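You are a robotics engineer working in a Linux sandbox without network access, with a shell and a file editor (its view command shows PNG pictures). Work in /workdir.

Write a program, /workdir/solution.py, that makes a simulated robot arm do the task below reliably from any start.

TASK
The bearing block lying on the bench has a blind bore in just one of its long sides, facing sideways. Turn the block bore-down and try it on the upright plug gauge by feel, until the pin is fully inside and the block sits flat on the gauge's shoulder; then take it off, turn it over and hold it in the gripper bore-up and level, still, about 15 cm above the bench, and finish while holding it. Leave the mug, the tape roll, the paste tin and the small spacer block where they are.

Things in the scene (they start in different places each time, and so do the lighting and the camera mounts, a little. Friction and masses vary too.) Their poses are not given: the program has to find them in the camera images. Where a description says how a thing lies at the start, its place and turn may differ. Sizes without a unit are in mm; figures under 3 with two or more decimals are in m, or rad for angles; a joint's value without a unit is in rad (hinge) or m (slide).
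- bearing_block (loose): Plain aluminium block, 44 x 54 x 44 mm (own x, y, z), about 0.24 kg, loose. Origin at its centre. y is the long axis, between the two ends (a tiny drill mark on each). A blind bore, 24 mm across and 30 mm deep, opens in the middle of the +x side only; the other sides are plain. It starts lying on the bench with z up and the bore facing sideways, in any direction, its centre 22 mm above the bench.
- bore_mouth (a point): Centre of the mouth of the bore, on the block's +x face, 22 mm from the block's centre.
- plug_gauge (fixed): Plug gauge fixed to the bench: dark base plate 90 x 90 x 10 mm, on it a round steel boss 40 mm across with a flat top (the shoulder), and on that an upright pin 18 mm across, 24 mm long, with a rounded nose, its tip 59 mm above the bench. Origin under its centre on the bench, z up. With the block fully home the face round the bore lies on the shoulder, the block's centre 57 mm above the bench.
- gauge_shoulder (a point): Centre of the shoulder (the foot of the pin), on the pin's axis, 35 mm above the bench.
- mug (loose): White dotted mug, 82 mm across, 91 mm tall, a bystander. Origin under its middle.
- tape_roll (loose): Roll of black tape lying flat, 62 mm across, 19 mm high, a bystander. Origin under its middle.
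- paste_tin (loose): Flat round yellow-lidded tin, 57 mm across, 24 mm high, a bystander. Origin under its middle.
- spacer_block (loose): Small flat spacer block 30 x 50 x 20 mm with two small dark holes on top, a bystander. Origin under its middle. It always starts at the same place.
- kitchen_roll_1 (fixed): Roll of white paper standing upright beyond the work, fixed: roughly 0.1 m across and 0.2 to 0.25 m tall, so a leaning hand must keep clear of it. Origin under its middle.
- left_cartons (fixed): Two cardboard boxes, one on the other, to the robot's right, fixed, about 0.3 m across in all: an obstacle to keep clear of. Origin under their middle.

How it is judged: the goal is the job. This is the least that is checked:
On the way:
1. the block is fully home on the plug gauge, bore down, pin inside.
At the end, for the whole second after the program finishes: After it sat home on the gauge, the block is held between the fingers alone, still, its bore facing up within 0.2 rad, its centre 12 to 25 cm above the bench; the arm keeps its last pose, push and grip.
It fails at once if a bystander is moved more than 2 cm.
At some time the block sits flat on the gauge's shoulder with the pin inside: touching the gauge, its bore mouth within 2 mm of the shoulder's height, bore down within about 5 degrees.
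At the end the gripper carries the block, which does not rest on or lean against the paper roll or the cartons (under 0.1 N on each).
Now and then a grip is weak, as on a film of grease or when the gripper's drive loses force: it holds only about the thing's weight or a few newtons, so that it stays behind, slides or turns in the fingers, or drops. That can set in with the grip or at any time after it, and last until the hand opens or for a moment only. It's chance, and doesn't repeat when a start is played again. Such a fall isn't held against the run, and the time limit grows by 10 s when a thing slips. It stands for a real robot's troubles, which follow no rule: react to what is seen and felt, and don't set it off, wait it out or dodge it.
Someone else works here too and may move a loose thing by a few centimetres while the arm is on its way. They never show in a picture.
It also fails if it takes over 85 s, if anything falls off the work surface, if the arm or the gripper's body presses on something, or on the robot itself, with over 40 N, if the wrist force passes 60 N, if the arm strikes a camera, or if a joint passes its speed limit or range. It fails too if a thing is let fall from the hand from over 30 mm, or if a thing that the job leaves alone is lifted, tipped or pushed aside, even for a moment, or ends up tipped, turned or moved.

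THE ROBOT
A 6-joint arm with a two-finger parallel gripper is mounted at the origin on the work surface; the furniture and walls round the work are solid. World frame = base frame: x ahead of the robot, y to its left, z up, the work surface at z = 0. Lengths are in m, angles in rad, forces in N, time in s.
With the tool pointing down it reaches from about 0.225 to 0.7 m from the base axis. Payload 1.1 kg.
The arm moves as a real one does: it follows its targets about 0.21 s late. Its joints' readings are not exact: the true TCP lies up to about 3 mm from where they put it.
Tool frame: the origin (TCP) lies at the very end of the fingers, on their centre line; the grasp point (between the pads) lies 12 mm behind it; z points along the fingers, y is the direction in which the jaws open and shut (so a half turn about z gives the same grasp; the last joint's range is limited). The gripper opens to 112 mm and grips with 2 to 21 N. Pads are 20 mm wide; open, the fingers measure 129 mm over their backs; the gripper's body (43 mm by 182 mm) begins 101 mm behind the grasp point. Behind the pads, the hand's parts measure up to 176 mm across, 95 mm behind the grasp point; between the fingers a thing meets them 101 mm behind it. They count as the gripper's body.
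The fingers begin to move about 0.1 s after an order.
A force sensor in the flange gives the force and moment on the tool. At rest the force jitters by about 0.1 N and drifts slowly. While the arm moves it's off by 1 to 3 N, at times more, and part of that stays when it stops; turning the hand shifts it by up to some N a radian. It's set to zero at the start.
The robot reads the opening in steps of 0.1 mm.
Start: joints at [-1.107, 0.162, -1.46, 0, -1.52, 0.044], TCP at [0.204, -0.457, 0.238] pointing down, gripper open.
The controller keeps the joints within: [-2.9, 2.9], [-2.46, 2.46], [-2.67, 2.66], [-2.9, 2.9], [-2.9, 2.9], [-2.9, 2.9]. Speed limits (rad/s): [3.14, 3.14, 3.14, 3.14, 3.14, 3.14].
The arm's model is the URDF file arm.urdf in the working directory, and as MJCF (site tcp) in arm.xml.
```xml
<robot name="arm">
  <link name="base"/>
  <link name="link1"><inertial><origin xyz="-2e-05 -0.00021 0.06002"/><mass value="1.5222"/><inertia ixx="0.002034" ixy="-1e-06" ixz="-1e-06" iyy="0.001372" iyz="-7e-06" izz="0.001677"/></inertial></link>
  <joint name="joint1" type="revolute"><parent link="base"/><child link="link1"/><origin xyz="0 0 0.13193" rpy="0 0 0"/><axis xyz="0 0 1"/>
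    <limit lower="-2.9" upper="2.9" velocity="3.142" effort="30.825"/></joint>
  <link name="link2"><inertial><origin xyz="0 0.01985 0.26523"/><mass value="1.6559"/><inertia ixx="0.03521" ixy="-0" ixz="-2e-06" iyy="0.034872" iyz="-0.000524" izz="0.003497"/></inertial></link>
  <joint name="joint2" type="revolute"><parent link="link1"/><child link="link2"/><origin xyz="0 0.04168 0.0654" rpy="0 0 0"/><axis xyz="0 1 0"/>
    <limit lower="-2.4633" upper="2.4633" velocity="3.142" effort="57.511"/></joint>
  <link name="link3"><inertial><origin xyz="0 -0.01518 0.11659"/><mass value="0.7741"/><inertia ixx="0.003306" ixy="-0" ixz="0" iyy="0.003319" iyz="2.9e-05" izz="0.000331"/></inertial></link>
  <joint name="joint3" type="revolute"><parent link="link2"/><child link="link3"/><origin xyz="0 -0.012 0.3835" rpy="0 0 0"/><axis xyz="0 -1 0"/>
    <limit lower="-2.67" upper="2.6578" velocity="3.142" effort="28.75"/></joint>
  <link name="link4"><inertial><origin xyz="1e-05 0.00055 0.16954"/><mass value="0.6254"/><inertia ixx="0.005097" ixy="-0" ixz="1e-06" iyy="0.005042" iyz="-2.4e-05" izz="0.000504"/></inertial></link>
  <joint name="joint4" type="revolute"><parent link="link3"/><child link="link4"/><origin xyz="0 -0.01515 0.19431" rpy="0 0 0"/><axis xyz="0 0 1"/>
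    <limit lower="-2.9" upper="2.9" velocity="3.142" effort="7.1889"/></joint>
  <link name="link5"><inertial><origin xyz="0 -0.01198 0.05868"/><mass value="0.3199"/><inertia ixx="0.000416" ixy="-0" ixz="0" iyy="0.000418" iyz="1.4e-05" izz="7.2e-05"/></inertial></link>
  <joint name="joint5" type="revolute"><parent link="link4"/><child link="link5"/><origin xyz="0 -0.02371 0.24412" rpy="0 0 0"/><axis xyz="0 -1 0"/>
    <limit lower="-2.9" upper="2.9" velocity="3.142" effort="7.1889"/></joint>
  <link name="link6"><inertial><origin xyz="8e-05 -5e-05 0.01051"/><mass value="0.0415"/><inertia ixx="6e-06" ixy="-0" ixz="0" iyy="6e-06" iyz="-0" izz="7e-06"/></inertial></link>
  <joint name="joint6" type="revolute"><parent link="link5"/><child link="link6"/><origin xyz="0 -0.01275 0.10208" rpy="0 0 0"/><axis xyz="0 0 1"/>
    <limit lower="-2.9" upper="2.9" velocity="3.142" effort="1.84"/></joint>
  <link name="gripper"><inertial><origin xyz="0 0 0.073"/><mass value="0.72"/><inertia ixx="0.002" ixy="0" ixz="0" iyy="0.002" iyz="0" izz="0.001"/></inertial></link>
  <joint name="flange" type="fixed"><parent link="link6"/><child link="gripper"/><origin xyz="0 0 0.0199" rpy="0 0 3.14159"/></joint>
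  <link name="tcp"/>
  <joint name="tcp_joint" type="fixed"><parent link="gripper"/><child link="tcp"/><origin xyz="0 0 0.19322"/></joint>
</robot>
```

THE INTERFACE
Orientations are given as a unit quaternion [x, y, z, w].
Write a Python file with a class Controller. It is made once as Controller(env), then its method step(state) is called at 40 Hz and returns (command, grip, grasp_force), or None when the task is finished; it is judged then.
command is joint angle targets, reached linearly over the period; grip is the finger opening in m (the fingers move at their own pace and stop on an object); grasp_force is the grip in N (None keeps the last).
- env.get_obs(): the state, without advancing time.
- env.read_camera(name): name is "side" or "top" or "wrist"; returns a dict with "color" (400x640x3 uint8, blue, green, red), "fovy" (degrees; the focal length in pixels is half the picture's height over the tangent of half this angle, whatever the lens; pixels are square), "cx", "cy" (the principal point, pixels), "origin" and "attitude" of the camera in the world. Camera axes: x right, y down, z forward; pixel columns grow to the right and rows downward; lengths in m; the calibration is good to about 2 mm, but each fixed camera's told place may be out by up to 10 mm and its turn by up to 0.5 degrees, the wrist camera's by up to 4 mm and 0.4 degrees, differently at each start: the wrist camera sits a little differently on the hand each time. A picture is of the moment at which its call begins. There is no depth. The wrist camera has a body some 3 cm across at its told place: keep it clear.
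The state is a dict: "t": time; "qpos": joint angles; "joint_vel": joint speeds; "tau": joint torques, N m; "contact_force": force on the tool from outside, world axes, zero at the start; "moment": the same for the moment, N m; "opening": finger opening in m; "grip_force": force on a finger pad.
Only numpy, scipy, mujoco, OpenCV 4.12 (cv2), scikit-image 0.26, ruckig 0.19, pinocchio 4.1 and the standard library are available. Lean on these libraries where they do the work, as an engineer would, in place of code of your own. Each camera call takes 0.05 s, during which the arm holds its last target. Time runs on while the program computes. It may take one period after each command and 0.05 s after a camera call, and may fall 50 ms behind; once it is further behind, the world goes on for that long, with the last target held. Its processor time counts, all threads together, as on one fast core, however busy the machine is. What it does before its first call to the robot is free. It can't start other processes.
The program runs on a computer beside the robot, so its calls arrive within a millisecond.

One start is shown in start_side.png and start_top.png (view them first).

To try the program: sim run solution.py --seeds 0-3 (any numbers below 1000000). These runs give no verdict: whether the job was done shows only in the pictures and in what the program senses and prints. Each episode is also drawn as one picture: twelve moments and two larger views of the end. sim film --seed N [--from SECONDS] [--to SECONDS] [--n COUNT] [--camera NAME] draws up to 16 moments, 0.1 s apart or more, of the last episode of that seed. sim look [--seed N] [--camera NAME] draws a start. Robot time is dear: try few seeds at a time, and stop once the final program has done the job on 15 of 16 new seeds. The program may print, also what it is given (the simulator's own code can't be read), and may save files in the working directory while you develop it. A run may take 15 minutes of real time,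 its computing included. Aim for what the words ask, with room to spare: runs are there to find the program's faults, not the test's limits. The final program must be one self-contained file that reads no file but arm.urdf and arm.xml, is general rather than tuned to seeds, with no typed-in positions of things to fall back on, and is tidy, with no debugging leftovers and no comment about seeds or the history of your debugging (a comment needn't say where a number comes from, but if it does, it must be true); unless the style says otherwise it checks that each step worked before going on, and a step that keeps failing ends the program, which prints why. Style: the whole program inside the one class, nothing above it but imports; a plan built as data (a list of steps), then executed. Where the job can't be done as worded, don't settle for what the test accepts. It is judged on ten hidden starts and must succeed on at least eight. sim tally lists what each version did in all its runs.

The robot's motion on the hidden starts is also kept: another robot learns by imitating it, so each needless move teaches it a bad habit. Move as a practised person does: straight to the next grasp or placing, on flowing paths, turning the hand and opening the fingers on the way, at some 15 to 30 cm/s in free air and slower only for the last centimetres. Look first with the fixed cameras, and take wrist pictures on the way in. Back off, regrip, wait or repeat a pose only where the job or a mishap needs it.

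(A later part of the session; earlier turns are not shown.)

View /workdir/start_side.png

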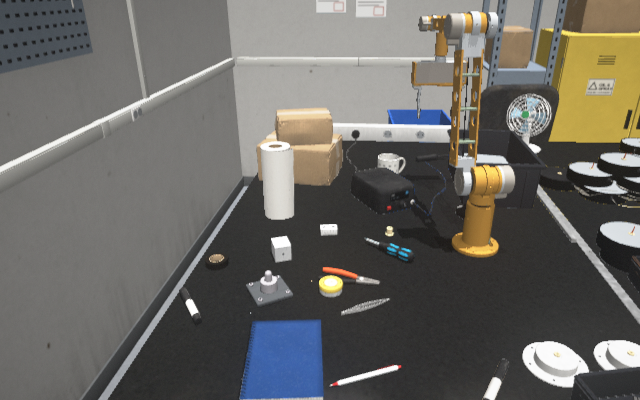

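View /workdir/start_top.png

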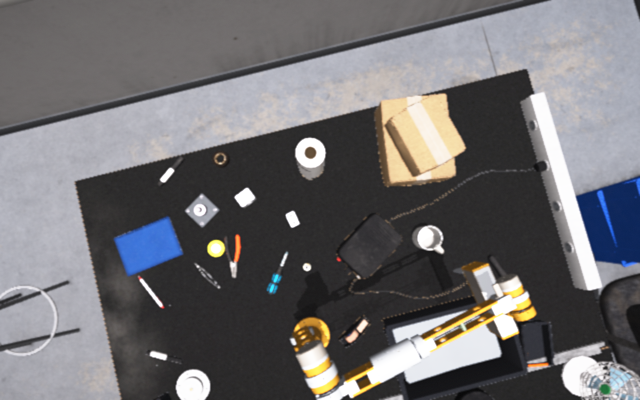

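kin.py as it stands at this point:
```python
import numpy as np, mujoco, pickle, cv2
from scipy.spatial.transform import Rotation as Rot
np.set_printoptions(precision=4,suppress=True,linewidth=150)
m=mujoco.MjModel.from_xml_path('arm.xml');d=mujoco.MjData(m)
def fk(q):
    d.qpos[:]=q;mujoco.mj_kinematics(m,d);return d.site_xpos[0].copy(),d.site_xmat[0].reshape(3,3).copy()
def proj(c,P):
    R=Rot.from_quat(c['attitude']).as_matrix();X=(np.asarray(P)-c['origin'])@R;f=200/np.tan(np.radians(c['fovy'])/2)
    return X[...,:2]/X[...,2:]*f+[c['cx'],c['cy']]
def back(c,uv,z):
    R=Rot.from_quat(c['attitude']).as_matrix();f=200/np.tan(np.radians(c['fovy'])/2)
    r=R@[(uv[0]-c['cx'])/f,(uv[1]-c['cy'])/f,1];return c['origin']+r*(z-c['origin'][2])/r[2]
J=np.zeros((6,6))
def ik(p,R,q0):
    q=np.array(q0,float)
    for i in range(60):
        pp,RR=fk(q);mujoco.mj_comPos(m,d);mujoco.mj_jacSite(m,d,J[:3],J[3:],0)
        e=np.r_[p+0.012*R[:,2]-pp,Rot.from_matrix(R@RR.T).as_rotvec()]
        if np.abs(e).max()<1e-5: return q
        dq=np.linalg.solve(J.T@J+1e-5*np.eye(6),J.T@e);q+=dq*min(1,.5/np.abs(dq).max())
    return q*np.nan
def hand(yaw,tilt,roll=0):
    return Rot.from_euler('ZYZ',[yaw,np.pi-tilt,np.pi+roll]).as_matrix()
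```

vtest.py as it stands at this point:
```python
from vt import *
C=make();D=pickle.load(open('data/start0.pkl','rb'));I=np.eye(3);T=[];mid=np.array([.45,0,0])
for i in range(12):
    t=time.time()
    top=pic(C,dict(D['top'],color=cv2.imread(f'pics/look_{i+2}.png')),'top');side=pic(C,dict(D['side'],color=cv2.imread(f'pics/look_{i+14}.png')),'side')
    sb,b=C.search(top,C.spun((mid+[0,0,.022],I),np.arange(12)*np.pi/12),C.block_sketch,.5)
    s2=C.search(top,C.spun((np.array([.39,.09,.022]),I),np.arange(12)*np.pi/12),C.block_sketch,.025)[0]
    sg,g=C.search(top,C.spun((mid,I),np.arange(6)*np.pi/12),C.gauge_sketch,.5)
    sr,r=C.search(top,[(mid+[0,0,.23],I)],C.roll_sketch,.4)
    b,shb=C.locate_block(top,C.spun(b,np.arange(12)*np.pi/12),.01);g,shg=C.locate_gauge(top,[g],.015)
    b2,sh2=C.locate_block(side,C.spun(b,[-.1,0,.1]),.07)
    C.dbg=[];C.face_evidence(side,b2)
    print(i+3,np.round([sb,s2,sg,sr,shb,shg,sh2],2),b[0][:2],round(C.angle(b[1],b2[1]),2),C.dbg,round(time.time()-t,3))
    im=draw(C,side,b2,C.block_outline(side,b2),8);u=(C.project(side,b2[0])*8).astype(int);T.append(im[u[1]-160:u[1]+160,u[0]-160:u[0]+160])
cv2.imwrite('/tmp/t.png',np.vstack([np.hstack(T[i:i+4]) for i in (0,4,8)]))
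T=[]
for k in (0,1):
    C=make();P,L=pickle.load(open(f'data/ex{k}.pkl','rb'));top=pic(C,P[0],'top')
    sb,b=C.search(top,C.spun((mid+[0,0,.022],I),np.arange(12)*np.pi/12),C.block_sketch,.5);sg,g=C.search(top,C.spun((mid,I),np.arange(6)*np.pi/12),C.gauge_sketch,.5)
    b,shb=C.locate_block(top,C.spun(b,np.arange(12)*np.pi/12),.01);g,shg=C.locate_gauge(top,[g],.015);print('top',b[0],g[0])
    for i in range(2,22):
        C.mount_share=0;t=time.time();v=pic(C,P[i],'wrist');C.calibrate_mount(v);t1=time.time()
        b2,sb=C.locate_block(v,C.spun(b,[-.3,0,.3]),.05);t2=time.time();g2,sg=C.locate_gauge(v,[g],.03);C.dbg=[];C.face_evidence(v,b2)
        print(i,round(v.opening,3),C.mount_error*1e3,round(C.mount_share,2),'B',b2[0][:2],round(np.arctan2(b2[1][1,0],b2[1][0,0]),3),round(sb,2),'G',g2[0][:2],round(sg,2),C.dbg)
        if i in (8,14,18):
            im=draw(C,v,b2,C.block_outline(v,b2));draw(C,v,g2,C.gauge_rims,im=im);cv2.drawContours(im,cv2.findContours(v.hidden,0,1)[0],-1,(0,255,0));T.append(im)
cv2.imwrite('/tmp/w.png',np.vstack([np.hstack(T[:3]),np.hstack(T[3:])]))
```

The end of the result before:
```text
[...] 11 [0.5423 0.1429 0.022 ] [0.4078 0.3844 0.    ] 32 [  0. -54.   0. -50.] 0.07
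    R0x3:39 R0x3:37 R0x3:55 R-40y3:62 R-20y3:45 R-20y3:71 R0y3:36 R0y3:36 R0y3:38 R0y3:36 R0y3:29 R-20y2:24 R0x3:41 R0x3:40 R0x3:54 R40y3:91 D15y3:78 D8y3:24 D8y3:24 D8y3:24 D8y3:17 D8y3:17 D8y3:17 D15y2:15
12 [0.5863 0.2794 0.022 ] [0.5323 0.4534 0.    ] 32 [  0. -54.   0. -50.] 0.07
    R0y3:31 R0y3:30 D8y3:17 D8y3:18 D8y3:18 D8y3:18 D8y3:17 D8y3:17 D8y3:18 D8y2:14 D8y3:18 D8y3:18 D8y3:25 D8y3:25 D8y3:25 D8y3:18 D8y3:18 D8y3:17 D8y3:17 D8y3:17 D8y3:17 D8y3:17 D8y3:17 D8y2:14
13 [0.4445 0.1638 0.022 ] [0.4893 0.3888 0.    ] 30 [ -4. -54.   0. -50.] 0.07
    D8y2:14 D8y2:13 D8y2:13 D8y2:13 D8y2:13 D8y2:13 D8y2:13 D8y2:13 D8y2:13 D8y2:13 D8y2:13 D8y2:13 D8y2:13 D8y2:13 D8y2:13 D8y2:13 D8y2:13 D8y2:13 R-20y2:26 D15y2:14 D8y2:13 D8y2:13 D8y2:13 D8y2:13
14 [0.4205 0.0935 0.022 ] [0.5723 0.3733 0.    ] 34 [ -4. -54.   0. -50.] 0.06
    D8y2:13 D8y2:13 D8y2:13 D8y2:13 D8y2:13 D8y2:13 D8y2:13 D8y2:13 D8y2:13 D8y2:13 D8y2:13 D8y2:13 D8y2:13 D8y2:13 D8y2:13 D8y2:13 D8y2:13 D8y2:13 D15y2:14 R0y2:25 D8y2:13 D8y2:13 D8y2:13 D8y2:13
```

```bash
cd /workdir; sim run dev.py --seeds 8; sim run dev.py --seeds 3
```

```text
seed 8: ran (30.4 s, 0.07 s of it while the program computed)
  peaks (forces smoothed over 0.04 s; joint_speed as a share of its limit): {'wrist_N': 7.88, 'joint_speed': 0.54}; upsets: ['bearing_block was moved 16 mm at 2.7 s']
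  printed:
    0.05 plan ['look_round'] 0.000s [0. 0. 0. 0.] None
    0.17 plan ['reach', 'grip', 'carry_to_gauge', 'seat', 'turn_over', 'hold'] 0.009s [  5. -54.   0. -50.] (array([0.442, 0.202, 0.022]), array([-0.8,  0.6,  0. ]))
    12.3 s, seat: the block stopped short of the shoulder
    12.35 plan ['lay_down', 'release'] 0.008s [  5. -66. -72. -50.] None
    16.30 plan ['reach', 'grip', 'carry_to_gauge', 'seat', 'turn_over', 'hold'] 0.008s [  5. -66. -72. -50.] (array([0.431, 0.265, 0.022]), array([-0.77, -0.64,  0.  ]))
    29.0 s: the block went home on the gauge and is held bore-up.
    saved 0 slow [(0.1, 0.07)] mount [ 0.9 -0.4  3.2] gw 700
seed 8 drawn, picture: /workdir/pics/film_5_8.png
1 run
seed 3: ran (8.77 s)
  peaks (forces smoothed over 0.04 s; joint_speed as a share of its limit): {'wrist_N': 1.03, 'joint_speed': 0.22}; upsets: ['bearing_block was moved 25 mm at 2.6 s']
  printed:
    0.05 plan ['look_round'] 0.000s [0. 0. 0. 0.] None
    0.17 plan ['inspect'] 0.000s [ -1. -54.   0. -50.] (array([0.44 , 0.245, 0.022]), array([0.68, 0.73, 0.  ]))
    3.5 s, inspect: the bore is not to be seen from here
    3.58 plan ['inspect'] 0.002s [ -1. -82.   0. -50.] (array([0.426, 0.272, 0.022]), array([0.67, 0.74, 0.  ]))
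    4.8 s, inspect: the bore is not to be seen from here
    4.85 plan ['inspect'] 0.001s [ -1. -98.   0. -50.] (array([0.426, 0.272, 0.022]), array([0.67, 0.75, 0.  ]))
    5.8 s, inspect: the bore is not to be seen from here
    5.83 plan ['inspect'] 0.002s [  -1. -110.    0.  -50.] (array([0.426, 0.272, 0.022]), array([0.67, 0.75, 0.  ]))
    6.4 s, inspect: the bore is not to be seen from here
    6.50 plan ['inspect'] 0.001s [  -1. -118.    0.  -50.] (array([0.426, 0.272, 0.022]), array([0.67, 0.75, 0.  ]))
    7.4 s, inspect: the bore is not to be seen from here
    Giving up: inspect keeps failing.
    saved 1 slow [(0.1, 0.06)] mount [ 0.4 -1.6  3.3] gw 105
seed 3 drawn, picture: /workdir/pics/film_6_3.png
1 run
```

```bash
cd /workdir; cat > show.py <<'E'
from kin import *
import sys
P,L=pickle.load(open(f'data/run{sys.argv[1]}.pkl','rb'));a,b=float(sys.argv[2]),float(sys.argv[3])
P=[p for p in P if a<=p['obs']['t']<=b and p['name']=='wrist'];P=P[::-(-len(P)//12)]
t=[p['color'].copy() for p in P]
for p,x in zip(P,t): cv2.putText(x,f"{p['obs']['t']:.2f}",(5,25),0,.8,(0,0,255),2)
t+=[t[0]*0]*(-len(t)%3)
cv2.imwrite(sys.argv[4] if len(sys.argv)>4 else '/tmp/t.png',np.vstack([np.hstack(t[i:i+3]) for i in range(0,len(t),3)]))
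E
cat > trace.py <<'E'
from kin import *
import sys
P,L=pickle.load(open(f'data/run{sys.argv[1]}.pkl','rb'));a,b=float(sys.argv[2]),float(sys.argv[3]);n=int(sys.argv[4])
np.set_printoptions(precision=2)
def g(q): p,R=fk(q);return (p-.012*R[:,2])*1e3
for st,r,name,h in [l for l in L if a<=l[0]['t']<=b and l[1]][::n]: print(f"{st['t']:.2f} {name[:6]:6} cmd",g(r[0]).round(1),'act',g(st['qpos']).round(1),'F',st['contact_force'].round(1),'M',st['moment'],f"op {st['opening']*1e3:.1f} gf {st['grip_force']:.1f}")
E
python show.py 0 4 15; python show.py 1 1 5 /tmp/w.png; python trace.py 0 4.5 7 4;  python trace.py 0 9.5 12.6 2; python trace.py 0 22.5 26 3
```

View /tmp/t.png

View /tmp/w.png

View /workdir/pics/film_5_8.png

```text
4.55 reach  cmd [449.6 215.1  22. ] act [449.6 215.4  22.3] F [ 3.9 -0.8 -0.2] M [-0.03 -0.04 -0.07] op 80.0 gf 0.0
4.65 reach  cmd [449.7 215.   22. ] act [449.5 215.4  22.2] F [ 3.8 -1.  -0. ] M [-0.05 -0.06 -0.06] op 80.0 gf 0.0
4.80 reach  cmd [449.8 214.9  22. ] act [449.5 215.4  22. ] F [ 4.  -0.7 -0.4] M [-0.04 -0.06 -0.07] op 80.0 gf 0.0
4.90 reach  cmd [449.8 214.9  22. ] act [449.4 215.4  21.8] F [ 4.3 -0.7 -0.3] M [-0.04 -0.05 -0.07] op 80.0 gf 0.0
5.05 reach  cmd [449.9 214.8  22. ] act [449.2 215.3  21.7] F [ 3.7 -0.8 -0.1] M [-0.05 -0.06 -0.05] op 80.0 gf 0.0
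5.15 reach  cmd [449.9 214.8  22. ] act [449.1 215.1  21.6] F [ 4.3 -1.1  0.1] M [-0.02 -0.05 -0.06] op 80.0 gf 0.0
5.30 reach  cmd [449.9 214.8  22. ] act [449.  215.   21.5] F [ 4.3 -1.1 -0.1] M [-0.04 -0.05 -0.08] op 80.0 gf 0.0
5.40 reach  cmd [449.9 214.8  22. ] act [449.  214.9  21.5] F [ 4.  -1.2 -0. ] M [-0.06 -0.05 -0.05] op 80.0 gf 0.0
5.55 reach  cmd [449.9 214.8  22. ] act [449.1 214.6  21.5] F [ 4.5 -0.7  0.1] M [-0.06 -0.07 -0.07] op 80.0 gf 0.0
5.65 reach  cmd [449.9 214.8  22. ] act [449.1 214.6  21.5] F [ 4.2 -0.7 -0.3] M [-0.04 -0.05 -0.06] op 80.0 gf 0.0
5.80 reach  cmd [449.9 214.8  22. ] act [449.2 214.5  21.5] F [ 4.3 -0.4 -0.5] M [-0.05 -0.07 -0.06] op 80.0 gf 0.0
5.90 reach  cmd [449.9 214.8  22. ] act [449.5 214.6  21.7] F [ 4.2 -0.6 -0. ] M [-0.06 -0.06 -0.07] op 80.0 gf 0.0
6.05 reach  cmd [449.9 214.8  22. ] act [449.7 214.7  21.9] F [ 4.  -1.6 -0.1] M [-0.03 -0.05 -0.05] op 80.0 gf 0.0
6.15 reach  cmd [449.9 214.8  22. ] act [449.8 214.7  21.9] F [ 4.1 -1.3 -0.2] M [-0.05 -0.06 -0.06] op 80.0 gf 0.0
6.30 reach  cmd [449.9 214.8  22. ] act [449.9 214.7  22. ] F [ 4.2 -1.4 -0.1] M [-0.03 -0.07 -0.06] op 80.0 gf 0.0
6.40 reach  cmd [449.9 214.8  22. ] act [449.9 214.7  22. ] F [ 4.2 -1.4 -0.4] M [-0.04 -0.08 -0.05] op 80.0 gf 0.0
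6.55 reach  cmd [449.9 214.7  22. ] act [449.9 214.8  22.1] F [ 4.1 -1.5 -0.3] M [-0.03 -0.05 -0.07] op 80.0 gf 0.0
6.65 reach  cmd [449.9 214.7  22. ] act [449.9 214.8  22.1] F [ 4.1 -1.6 -0.5] M [-0.06 -0.08 -0.05] op 80.0 gf 0.0
6.80 reach  cmd [449.9 214.7  22. ] act [449.9 214.8  22. ] F [ 4.2 -1.5 -0.4] M [-0.05 -0.04 -0.06] op 80.0 gf 0.0
6.90 reach  cmd [449.9 214.7  22. ] act [449.9 214.8  21.9] F [ 4.3 -1.6 -0.3] M [-0.05 -0.06 -0.07] op 80.0 gf 0.0
9.50 carry_ cmd [460.6 277.5 111.8] act [457.  259.8 113. ] F [ 4.1  0.8 -4. ] M [-0.16  0.34 -0.04] op 54.0 gf 21.0
9.55 carry_ cmd [460.9 281.1 111.5] act [458.  263.6 112.6] F [ 4.6 -0.4 -4.3] M [-0.28  0.32 -0.05] op 54.0 gf 20.9
9.60 carry_ cmd [461.2 284.8 111.3] act [458.6 267.6 112.2] F [ 6.2 -0.9 -3.3] M [-0.3   0.38 -0.06] op 54.0 gf 20.9
9.65 carry_ cmd [461.5 288.4 111.1] act [459.  271.7 111.7] F [ 5.3 -1.5 -3.7] M [-0.28  0.41 -0.05] op 54.0 gf 20.9
9.70 carry_ cmd [461.8 291.9 110.9] act [459.5 275.6 111.3] F [ 5.1 -1.7 -4. ] M [-0.33  0.45 -0.06] op 54.0 gf 20.9
9.75 carry_ cmd [462.1 295.5 110.6] act [460.  279.4 110.9] F [ 6.7 -1.2 -3.6] M [-0.34  0.48 -0.04] op 54.0 gf 21.0
9.80 carry_ cmd [462.7 302.6 110.2] act [460.4 283.  110.6] F [ 6.5 -1.3 -3.2] M [-0.35  0.53 -0.06] op 54.0 gf 21.0
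9.90 carry_ cmd [462.9 306.2 110. ] act [460.8 289.8 109.7] F [ 6.5 -1.6 -3.6] M [-0.43  0.64 -0.05] op 54.0 gf 21.0
9.95 carry_ cmd [463.2 309.8 109.7] act [461.5 293.3 109.7] F [ 7.1 -0.7 -2.9] M [-0.42  0.57 -0.06] op 54.0 gf 21.0
10.00 carry_ cmd [463.5 313.3 109.5] act [462.1 297.  109.4] F [ 6.6 -1.1 -4. ] M [-0.44  0.59 -0.04] op 54.0 gf 21.0
10.05 carry_ cmd [463.8 316.9 109.3] act [462.5 300.6 109. ] F [ 6.8 -0.5 -3.7] M [-0.46  0.63 -0.06] op 54.0 gf 21.0
10.10 carry_ cmd [464.1 320.5 109. ] act [462.8 304.2 108.6] F [ 6.8 -0.2 -4.1] M [-0.5   0.68 -0.06] op 54.0 gf 21.0
10.15 carry_ cmd [464.4 324.1 108.8] act [463.2 307.8 109. ] F [ 7.  -0.8 -3.6] M [-0.53  0.69 -0.05] op 54.0 gf 21.0
10.20 carry_ cmd [464.6 327.6 108.6] act [463.9 311.7 109.7] F [ 7.5 -0.6 -3. ] M [-0.51  0.65 -0.06] op 54.0 gf 21.0
10.25 carry_ cmd [465.2 334.8 108.1] act [464.4 315.5 109.9] F [ 8.2 -0.1 -2.2] M [-0.54  0.68 -0.07] op 54.0 gf 21.0
10.35 carry_ cmd [465.5 338.3 107.9] act [464.8 322.1 109.3] F [ 7.4 -0.6 -3.2] M [-0.63  0.76 -0.05] op 54.0 gf 21.0
10.40 carry_ cmd [465.8 341.9 107.7] act [465.3 325.8 109.3] F [ 7.2  0.6 -2.8] M [-0.61  0.7  -0.05] op 54.0 gf 21.0
10.45 carry_ cmd [466.1 345.5 107.5] act [465.7 329.9 109.3] F [ 7.4 -0.3 -2.7] M [-0.63  0.69 -0.04] op 54.0 gf 21.0
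10.50 carry_ cmd [466.3 349.1 107.2] act [465.8 334.1 108.9] F [ 6.7  0.2 -3.1] M [-0.65  0.73 -0.04] op 54.0 gf 21.0
10.55 carry_ cmd [466.6 352.6 107. ] act [466.1 338.  108.6] F [ 7.2  0.3 -3.2] M [-0.67  0.73 -0.04] op 54.0 gf 21.0
10.60 carry_ cmd [466.9 356.2 106.8] act [466.3 341.8 108.2] F [ 8.1  0.5 -2.2] M [-0.69  0.73 -0.03] op 54.0 gf 21.0
10.65 carry_ cmd [467.2 359.8 106.6] act [466.7 345.6 108. ] F [ 7.3  0.2 -2. ] M [-0.71  0.73 -0.05] op 54.0 gf 21.0
10.70 carry_ cmd [467.8 366.9 106.1] act [467.  349.4 107.8] F [ 7.1  0.4 -2.6] M [-0.72  0.73 -0.05] op 54.0 gf 21.0
10.80 carry_ cmd [468.  370.4 105.9] act [467.4 356.3 107.1] F [ 7.   0.3 -2.5] M [-0.79  0.77 -0.08] op 54.0 gf 21.0
10.85 carry_ cmd [468.3 373.7 105.7] act [467.8 360.  107.2] F [ 6.7  0.4 -2.3] M [-0.76  0.72 -0.04] op 54.0 gf 21.0
10.90 carry_ cmd [468.5 376.7 105.5] act [468.3 364.  107.2] F [ 7.4  0.4 -2.5] M [-0.79  0.69 -0.05] op 54.0 gf 21.0
10.95 carry_ cmd [468.7 379.2 105.3] act [468.3 367.5 106.6] F [ 7.3  0.9 -1.5] M [-0.76  0.68 -0.04] op 54.0 gf 21.0
11.00 carry_ cmd [468.9 381.2 105.2] act [467.8 370.6 105.1] F [ 7.4  1.3 -1.6] M [-0.8   0.69 -0.07] op 54.0 gf 21.0
11.10 seat   cmd [469.1 383.5 104.7] act [466.6 376.4 102.8] F [ 7.6  1.  -3. ] M [-0.88  0.71 -0.01] op 54.0 gf 21.0
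11.15 seat   cmd [469.1 384.  103.8] act [466.6 378.7 102.7] F [ 7.2  1.2 -2.1] M [-0.87  0.67 -0.04] op 54.0 gf 21.0
11.20 seat   cmd [469.1 384.2 102.4] act [466.7 380.9 102.7] F [ 7.2  1.2 -1.8] M [-0.88  0.65 -0.05] op 54.0 gf 21.0
11.25 seat   cmd [469.1 384.2 100.5] act [466.8 382.6 102.4] F [ 7.4  0.8 -1.8] M [-0.87  0.67 -0.04] op 54.0 gf 21.0
11.30 seat   cmd [469.1 384.2  98.1] act [466.8 383.8 101.8] F [ 7.7  0.8 -1.5] M [-0.88  0.67 -0.04] op 54.0 gf 21.0
11.35 seat   cmd [469.1 384.2  95.6] act [466.8 384.7 101. ] F [ 7.6  0.4 -1.9] M [-0.89  0.67 -0.05] op 54.0 gf 21.0
11.40 seat   cmd [469.1 384.2  93.1] act [466.9 385.3 100.1] F [ 7.6  0.7 -2.3] M [-0.91  0.64 -0.05] op 54.0 gf 21.0
11.45 seat   cmd [469.1 384.2  90.6] act [467.1 385.7  99.2] F [ 7.   1.1 -2.1] M [-0.87  0.66 -0.04] op 54.0 gf 21.0
11.50 seat   cmd [469.1 384.2  88.1] act [467.3 386.   97.7] F [ 7.5  0.7 -1.9] M [-0.89  0.64 -0.02] op 54.0 gf 21.0
11.55 seat   cmd [469.1 384.2  85.6] act [467.5 385.9  95.7] F [ 7.3  0.4 -1.9] M [-0.89  0.68 -0.03] op 54.0 gf 21.0
11.60 seat   cmd [469.1 384.2  83.4] act [467.9 385.6  93.4] F [ 7.6  1.  -1.5] M [-0.9   0.66 -0.06] op 54.0 gf 21.0
11.65 seat   cmd [469.1 384.2  82. ] act [468.2 385.3  91. ] F [ 7.6  0.7 -2.1] M [-0.88  0.66 -0.05] op 54.0 gf 21.0
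11.70 seat   cmd [469.1 384.2  80.8] act [468.5 385.   88.6] F [ 7.1  0.5 -1.3] M [-0.88  0.68 -0.06] op 54.0 gf 21.0
11.75 seat   cmd [469.1 384.2  79.5] act [468.7 384.7  86.4] F [ 7.3  0.8 -1.5] M [-0.89  0.68 -0.03] op 54.0 gf 21.0
11.80 seat   cmd [469.1 384.2  78.3] act [468.9 384.5  84.5] F [ 7.2  0.4 -1.5] M [-0.89  0.67 -0.05] op 54.0 gf 21.0
11.85 seat   cmd [469.1 384.2  77. ] act [469.1 384.3  82.9] F [ 7.2  0.7 -1.6] M [-0.92  0.69 -0.04] op 54.0 gf 21.0
11.90 seat   cmd [469.1 384.2  75.8] act [469.3 384.2  81.7] F [ 6.4  0.1 -0.8] M [-0.76  0.55 -0.06] op 54.0 gf 21.0
11.95 seat   cmd [469.1 384.2  74.5] act [469.8 384.4  81.7] F [7.2 0.1 0.5] M [-0.6   0.43 -0.03] op 54.0 gf 21.0
12.00 seat   cmd [469.1 384.2  73.3] act [470.4 384.8  81.7] F [6.6 0.2 1.8] M [-0.43  0.29 -0.04] op 54.0 gf 21.0
12.05 seat   cmd [469.1 384.2  72. ] act [470.9 385.2  81.7] F [ 6.7 -0.2  2.6] M [-0.23  0.13 -0.03] op 54.0 gf 21.0
12.10 seat   cmd [469.1 384.2  70.8] act [471.4 385.5  81.7] F [ 5.8 -0.2  4.6] M [-0.03 -0.04 -0.01] op 54.0 gf 21.0
12.15 seat   cmd [469.1 384.2  70.8] act [471.9 385.8  81.7] F [ 5.5 -0.4  6.4] M [ 0.22 -0.23 -0.01] op 54.0 gf 21.0
12.20 seat   cmd [469.1 384.2  70.8] act [472.3 386.   81.8] F [6.1 0.2 6.9] M [ 0.27 -0.29  0.  ] op 54.0 gf 21.0
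12.25 seat   cmd [469.1 384.2  70.8] act [472.5 385.9  81.8] F [ 6.1 -0.7  7.5] M [ 0.36 -0.36  0.03] op 54.0 gf 21.0
12.35 lay_do cmd [469.1 384.2  70.7] act [473.1 386.   81.8] F [6.  0.1 8.7] M [ 0.49 -0.46  0.02] op 54.0 gf 21.0
12.40 lay_do cmd [469.1 384.2  70.8] act [473.2 386.1  81.8] F [ 6.4 -0.5  8.5] M [ 0.48 -0.47  0.02] op 54.0 gf 21.0
12.45 lay_do cmd [469. 384.  71.] act [473.3 386.2  81.8] F [ 6.  -0.6  8.9] M [ 0.5  -0.46  0.01] op 54.0 gf 21.0
12.50 lay_do cmd [468.9 383.5  71.5] act [473.4 386.2  81.9] F [ 6.3 -0.4  8.8] M [ 0.49 -0.47  0.02] op 54.0 gf 21.0
12.55 lay_do cmd [468.6 382.7  72.3] act [473.4 386.2  81.8] F [ 5.6 -0.3  8.9] M [ 0.54 -0.5   0.04] op 54.0 gf 21.0
12.60 lay_do cmd [468.2 381.5  73.5] act [473.5 386.3  81.7] F [6.4 0.2 8.8] M [ 0.59 -0.54  0.03] op 53.9 gf 21.0
22.55 carry_ cmd [457.2 359.1 106.1] act [453.5 351.4 106.7] F [ 6.8  1.  -2.2] M [-0.66  0.77 -0.02] op 54.0 gf 20.9
22.62 carry_ cmd [458.2 362.6 105.8] act [454.5 354.8 106.7] F [ 6.9  0.9 -1.4] M [-0.69  0.78 -0.05] op 54.0 gf 20.9
22.70 carry_ cmd [459.1 365.7 105.5] act [455.9 358.8 106.5] F [ 6.8  0.5 -2.2] M [-0.7   0.81 -0.02] op 54.0 gf 20.9
22.77 carry_ cmd [459.7 368.1 105.3] act [457.  362.4 105.9] F [ 6.2 -0.5 -1.6] M [-0.72  0.83 -0.04] op 54.0 gf 20.9
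22.90 seat   cmd [460.3 370.3 104.7] act [457.6 367.  104.2] F [ 6.6  0.2 -1.6] M [-0.74  0.83 -0.04] op 54.0 gf 20.9
22.98 seat   cmd [460.5 370.8 103.2] act [457.4 368.6 102.9] F [ 6.2  0.4 -1.6] M [-0.71  0.86 -0.05] op 54.0 gf 20.9
23.05 seat   cmd [460.5 370.8 100.5] act [457.5 370.  102. ] F [ 5.6  0.3 -2. ] M [-0.73  0.84 -0.04] op 54.0 gf 20.9
23.12 seat   cmd [460.5 370.8  96.9] act [457.7 371.2 101. ] F [ 6.3  0.6 -1.3] M [-0.71  0.82 -0.04] op 54.0 gf 20.9
23.20 seat   cmd [460.5 370.8  93.1] act [457.8 371.9  99.7] F [ 6.4  0.3 -1.9] M [-0.73  0.86 -0.05] op 54.0 gf 20.9
23.27 seat   cmd [460.5 370.8  89.4] act [458.4 372.3  98.2] F [ 6.   0.  -1.1] M [-0.72  0.82 -0.06] op 54.0 gf 20.9
23.35 seat   cmd [460.5 370.8  85.6] act [459.  372.2  95.5] F [ 5.9  0.3 -2.1] M [-0.73  0.85 -0.04] op 54.0 gf 20.9
23.43 seat   cmd [460.5 370.8  82.6] act [459.2 372.1  92.1] F [ 5.7  0.3 -1.4] M [-0.74  0.83 -0.03] op 54.0 gf 20.9
23.50 seat   cmd [460.5 370.8  80.8] act [459.5 371.9  88.6] F [ 6.7  0.2 -1.5] M [-0.72  0.84 -0.04] op 54.0 gf 20.9
23.57 seat   cmd [460.5 370.8  78.9] act [459.8 371.5  85.4] F [ 6.1  0.  -1.4] M [-0.73  0.86 -0.06] op 54.0 gf 20.9
23.65 seat   cmd [460.5 370.8  77. ] act [460.1 371.3  82.9] F [ 6.1  0.3 -1.8] M [-0.73  0.87 -0.05] op 54.0 gf 20.9
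23.73 seat   cmd [460.5 370.8  75.1] act [460.3 371.1  80.8] F [ 5.9  0.3 -1.7] M [-0.73  0.85 -0.04] op 54.0 gf 20.9
23.80 seat   cmd [460.5 370.8  73.3] act [460.5 371.   78.8] F [ 6.4  0.5 -1.4] M [-0.73  0.84 -0.05] op 54.0 gf 20.9
23.88 seat   cmd [460.5 370.8  71.4] act [460.6 370.9  76.9] F [ 5.9 -0.3 -1.8] M [-0.73  0.86 -0.04] op 54.0 gf 20.9
23.95 seat   cmd [460.5 370.8  69.5] act [460.6 370.9  75. ] F [ 6.1 -0.3 -1.2] M [-0.72  0.86 -0.04] op 54.0 gf 20.9
24.02 seat   cmd [460.5 370.8  67.6] act [460.6 370.8  73.2] F [ 6.1 -0.4 -1.5] M [-0.75  0.86 -0.02] op 54.0 gf 20.9
24.10 seat   cmd [460.5 370.8  65.8] act [460.6 370.8  71.3] F [ 6.7 -0.1 -1.6] M [-0.75  0.83 -0.05] op 54.0 gf 20.9
24.18 seat   cmd [460.5 370.8  63.9] act [460.6 370.8  69.4] F [ 5.8 -0.3 -1.4] M [-0.74  0.83 -0.04] op 54.0 gf 20.9
24.25 seat   cmd [460.5 370.8  62. ] act [460.6 370.8  67.6] F [ 5.8  0.5 -2. ] M [-0.74  0.85 -0.05] op 54.0 gf 20.9
24.32 seat   cmd [460.5 370.8  60.4] act [460.6 370.8  65.7] F [ 5.5  0.4 -1.4] M [-0.73  0.84 -0.05] op 54.0 gf 20.9
24.40 seat   cmd [460.5 370.8  59.6] act [460.6 370.8  63.8] F [ 6.   0.4 -1.8] M [-0.74  0.86 -0.03] op 54.0 gf 20.9
24.48 seat   cmd [460.5 370.8  58.9] act [460.6 370.8  62.1] F [ 6.6  0.2 -1.1] M [-0.73  0.84 -0.04] op 54.0 gf 20.9
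24.55 seat   cmd [460.5 370.8  58.1] act [460.6 370.8  60.9] F [ 6.5 -0.2 -1.5] M [-0.74  0.85 -0.05] op 54.0 gf 20.9
24.62 seat   cmd [460.5 370.8  57.4] act [460.6 370.8  59.9] F [ 6.4  0.4 -1.4] M [-0.72  0.86 -0.04] op 54.0 gf 20.9
24.70 seat   cmd [460.5 370.8  56.6] act [460.6 370.8  59.1] F [ 6.  -0.1 -1.8] M [-0.72  0.84 -0.02] op 54.0 gf 20.9
24.77 seat   cmd [460.5 370.8  55.9] act [460.6 370.8  58.3] F [ 5.8 -0.2 -1.5] M [-0.73  0.85 -0.03] op 54.0 gf 20.9
24.85 seat   cmd [460.5 370.8  55.1] act [460.6 370.9  57.7] F [ 5.9  0.  -1. ] M [-0.66  0.78 -0.04] op 54.0 gf 20.9
24.93 seat   cmd [460.5 370.8  54.4] act [460.9 371.1  57.7] F [ 6.3 -0.2 -0.4] M [-0.61  0.64 -0.06] op 54.0 gf 20.9
25.00 seat   cmd [460.5 370.8  53.6] act [461.2 371.4  57.7] F [6.3 0.2 0.8] M [-0.51  0.49 -0.06] op 54.0 gf 20.9
25.07 seat   cmd [460.5 370.8  52.9] act [461.5 371.6  57.7] F [5.8 0.1 1.4] M [-0.42  0.34 -0.06] op 54.0 gf 20.9
25.15 seat   cmd [460.5 370.8  52.1] act [461.6 371.7  57.7] F [ 4.8 -0.8  3.2] M [-0.24  0.11 -0.03] op 54.0 gf 20.9
25.23 seat   cmd [460.5 370.8  51.9] act [461.6 371.8  57.6] F [ 3.7 -1.9  5.4] M [-0.07 -0.15 -0.05] op 54.0 gf 20.9
25.30 seat   cmd [460.5 370.8  51.9] act [461.6 372.   57.6] F [ 3.2 -2.2  7.2] M [ 0.12 -0.44 -0.02] op 54.0 gf 20.9
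25.43 turn_o cmd [460.5 370.8  52.2] act [461.5 372.2  57.6] F [ 2.4 -2.8  7.3] M [ 0.12 -0.44  0.02] op 54.0 gf 20.9
25.50 turn_o cmd [460.5 370.8  53.5] act [461.5 372.2  57.6] F [ 2.7 -2.2  7.4] M [ 0.13 -0.45  0.02] op 54.0 gf 20.9
25.57 turn_o cmd [460.5 370.8  56.5] act [461.5 372.2  57.6] F [ 2.5 -2.8  7.2] M [ 0.12 -0.42  0.02] op 54.0 gf 20.9
25.65 turn_o cmd [460.5 370.8  61.6] act [461.6 372.2  57.6] F [ 2.3 -3.1  7.5] M [ 0.12 -0.45  0.01] op 54.0 gf 20.9
25.73 turn_o cmd [460.5 370.8  68.6] act [461.5 372.4  57.6] F [ 3.1 -1.7  4.4] M [-0.13 -0.09  0.09] op 54.0 gf 20.9
25.80 turn_o cmd [460.5 370.8  77. ] act [461.2 372.2  57.7] F [ 6.9  1.  -1. ] M [-0.6   0.67 -0.03] op 54.0 gf 20.9
25.88 turn_o cmd [460.5 370.8  85.9] act [459.8 370.5  59.4] F [ 6.3 -0.5 -3.1] M [-0.81  0.95 -0.06] op 54.0 gf 20.9
25.95 turn_o cmd [460.5 370.8 100.9] act [459.9 370.   66.2] F [ 6.3 -0.1 -1.7] M [-0.73  0.82 -0.05] op 54.0 gf 20.9
```

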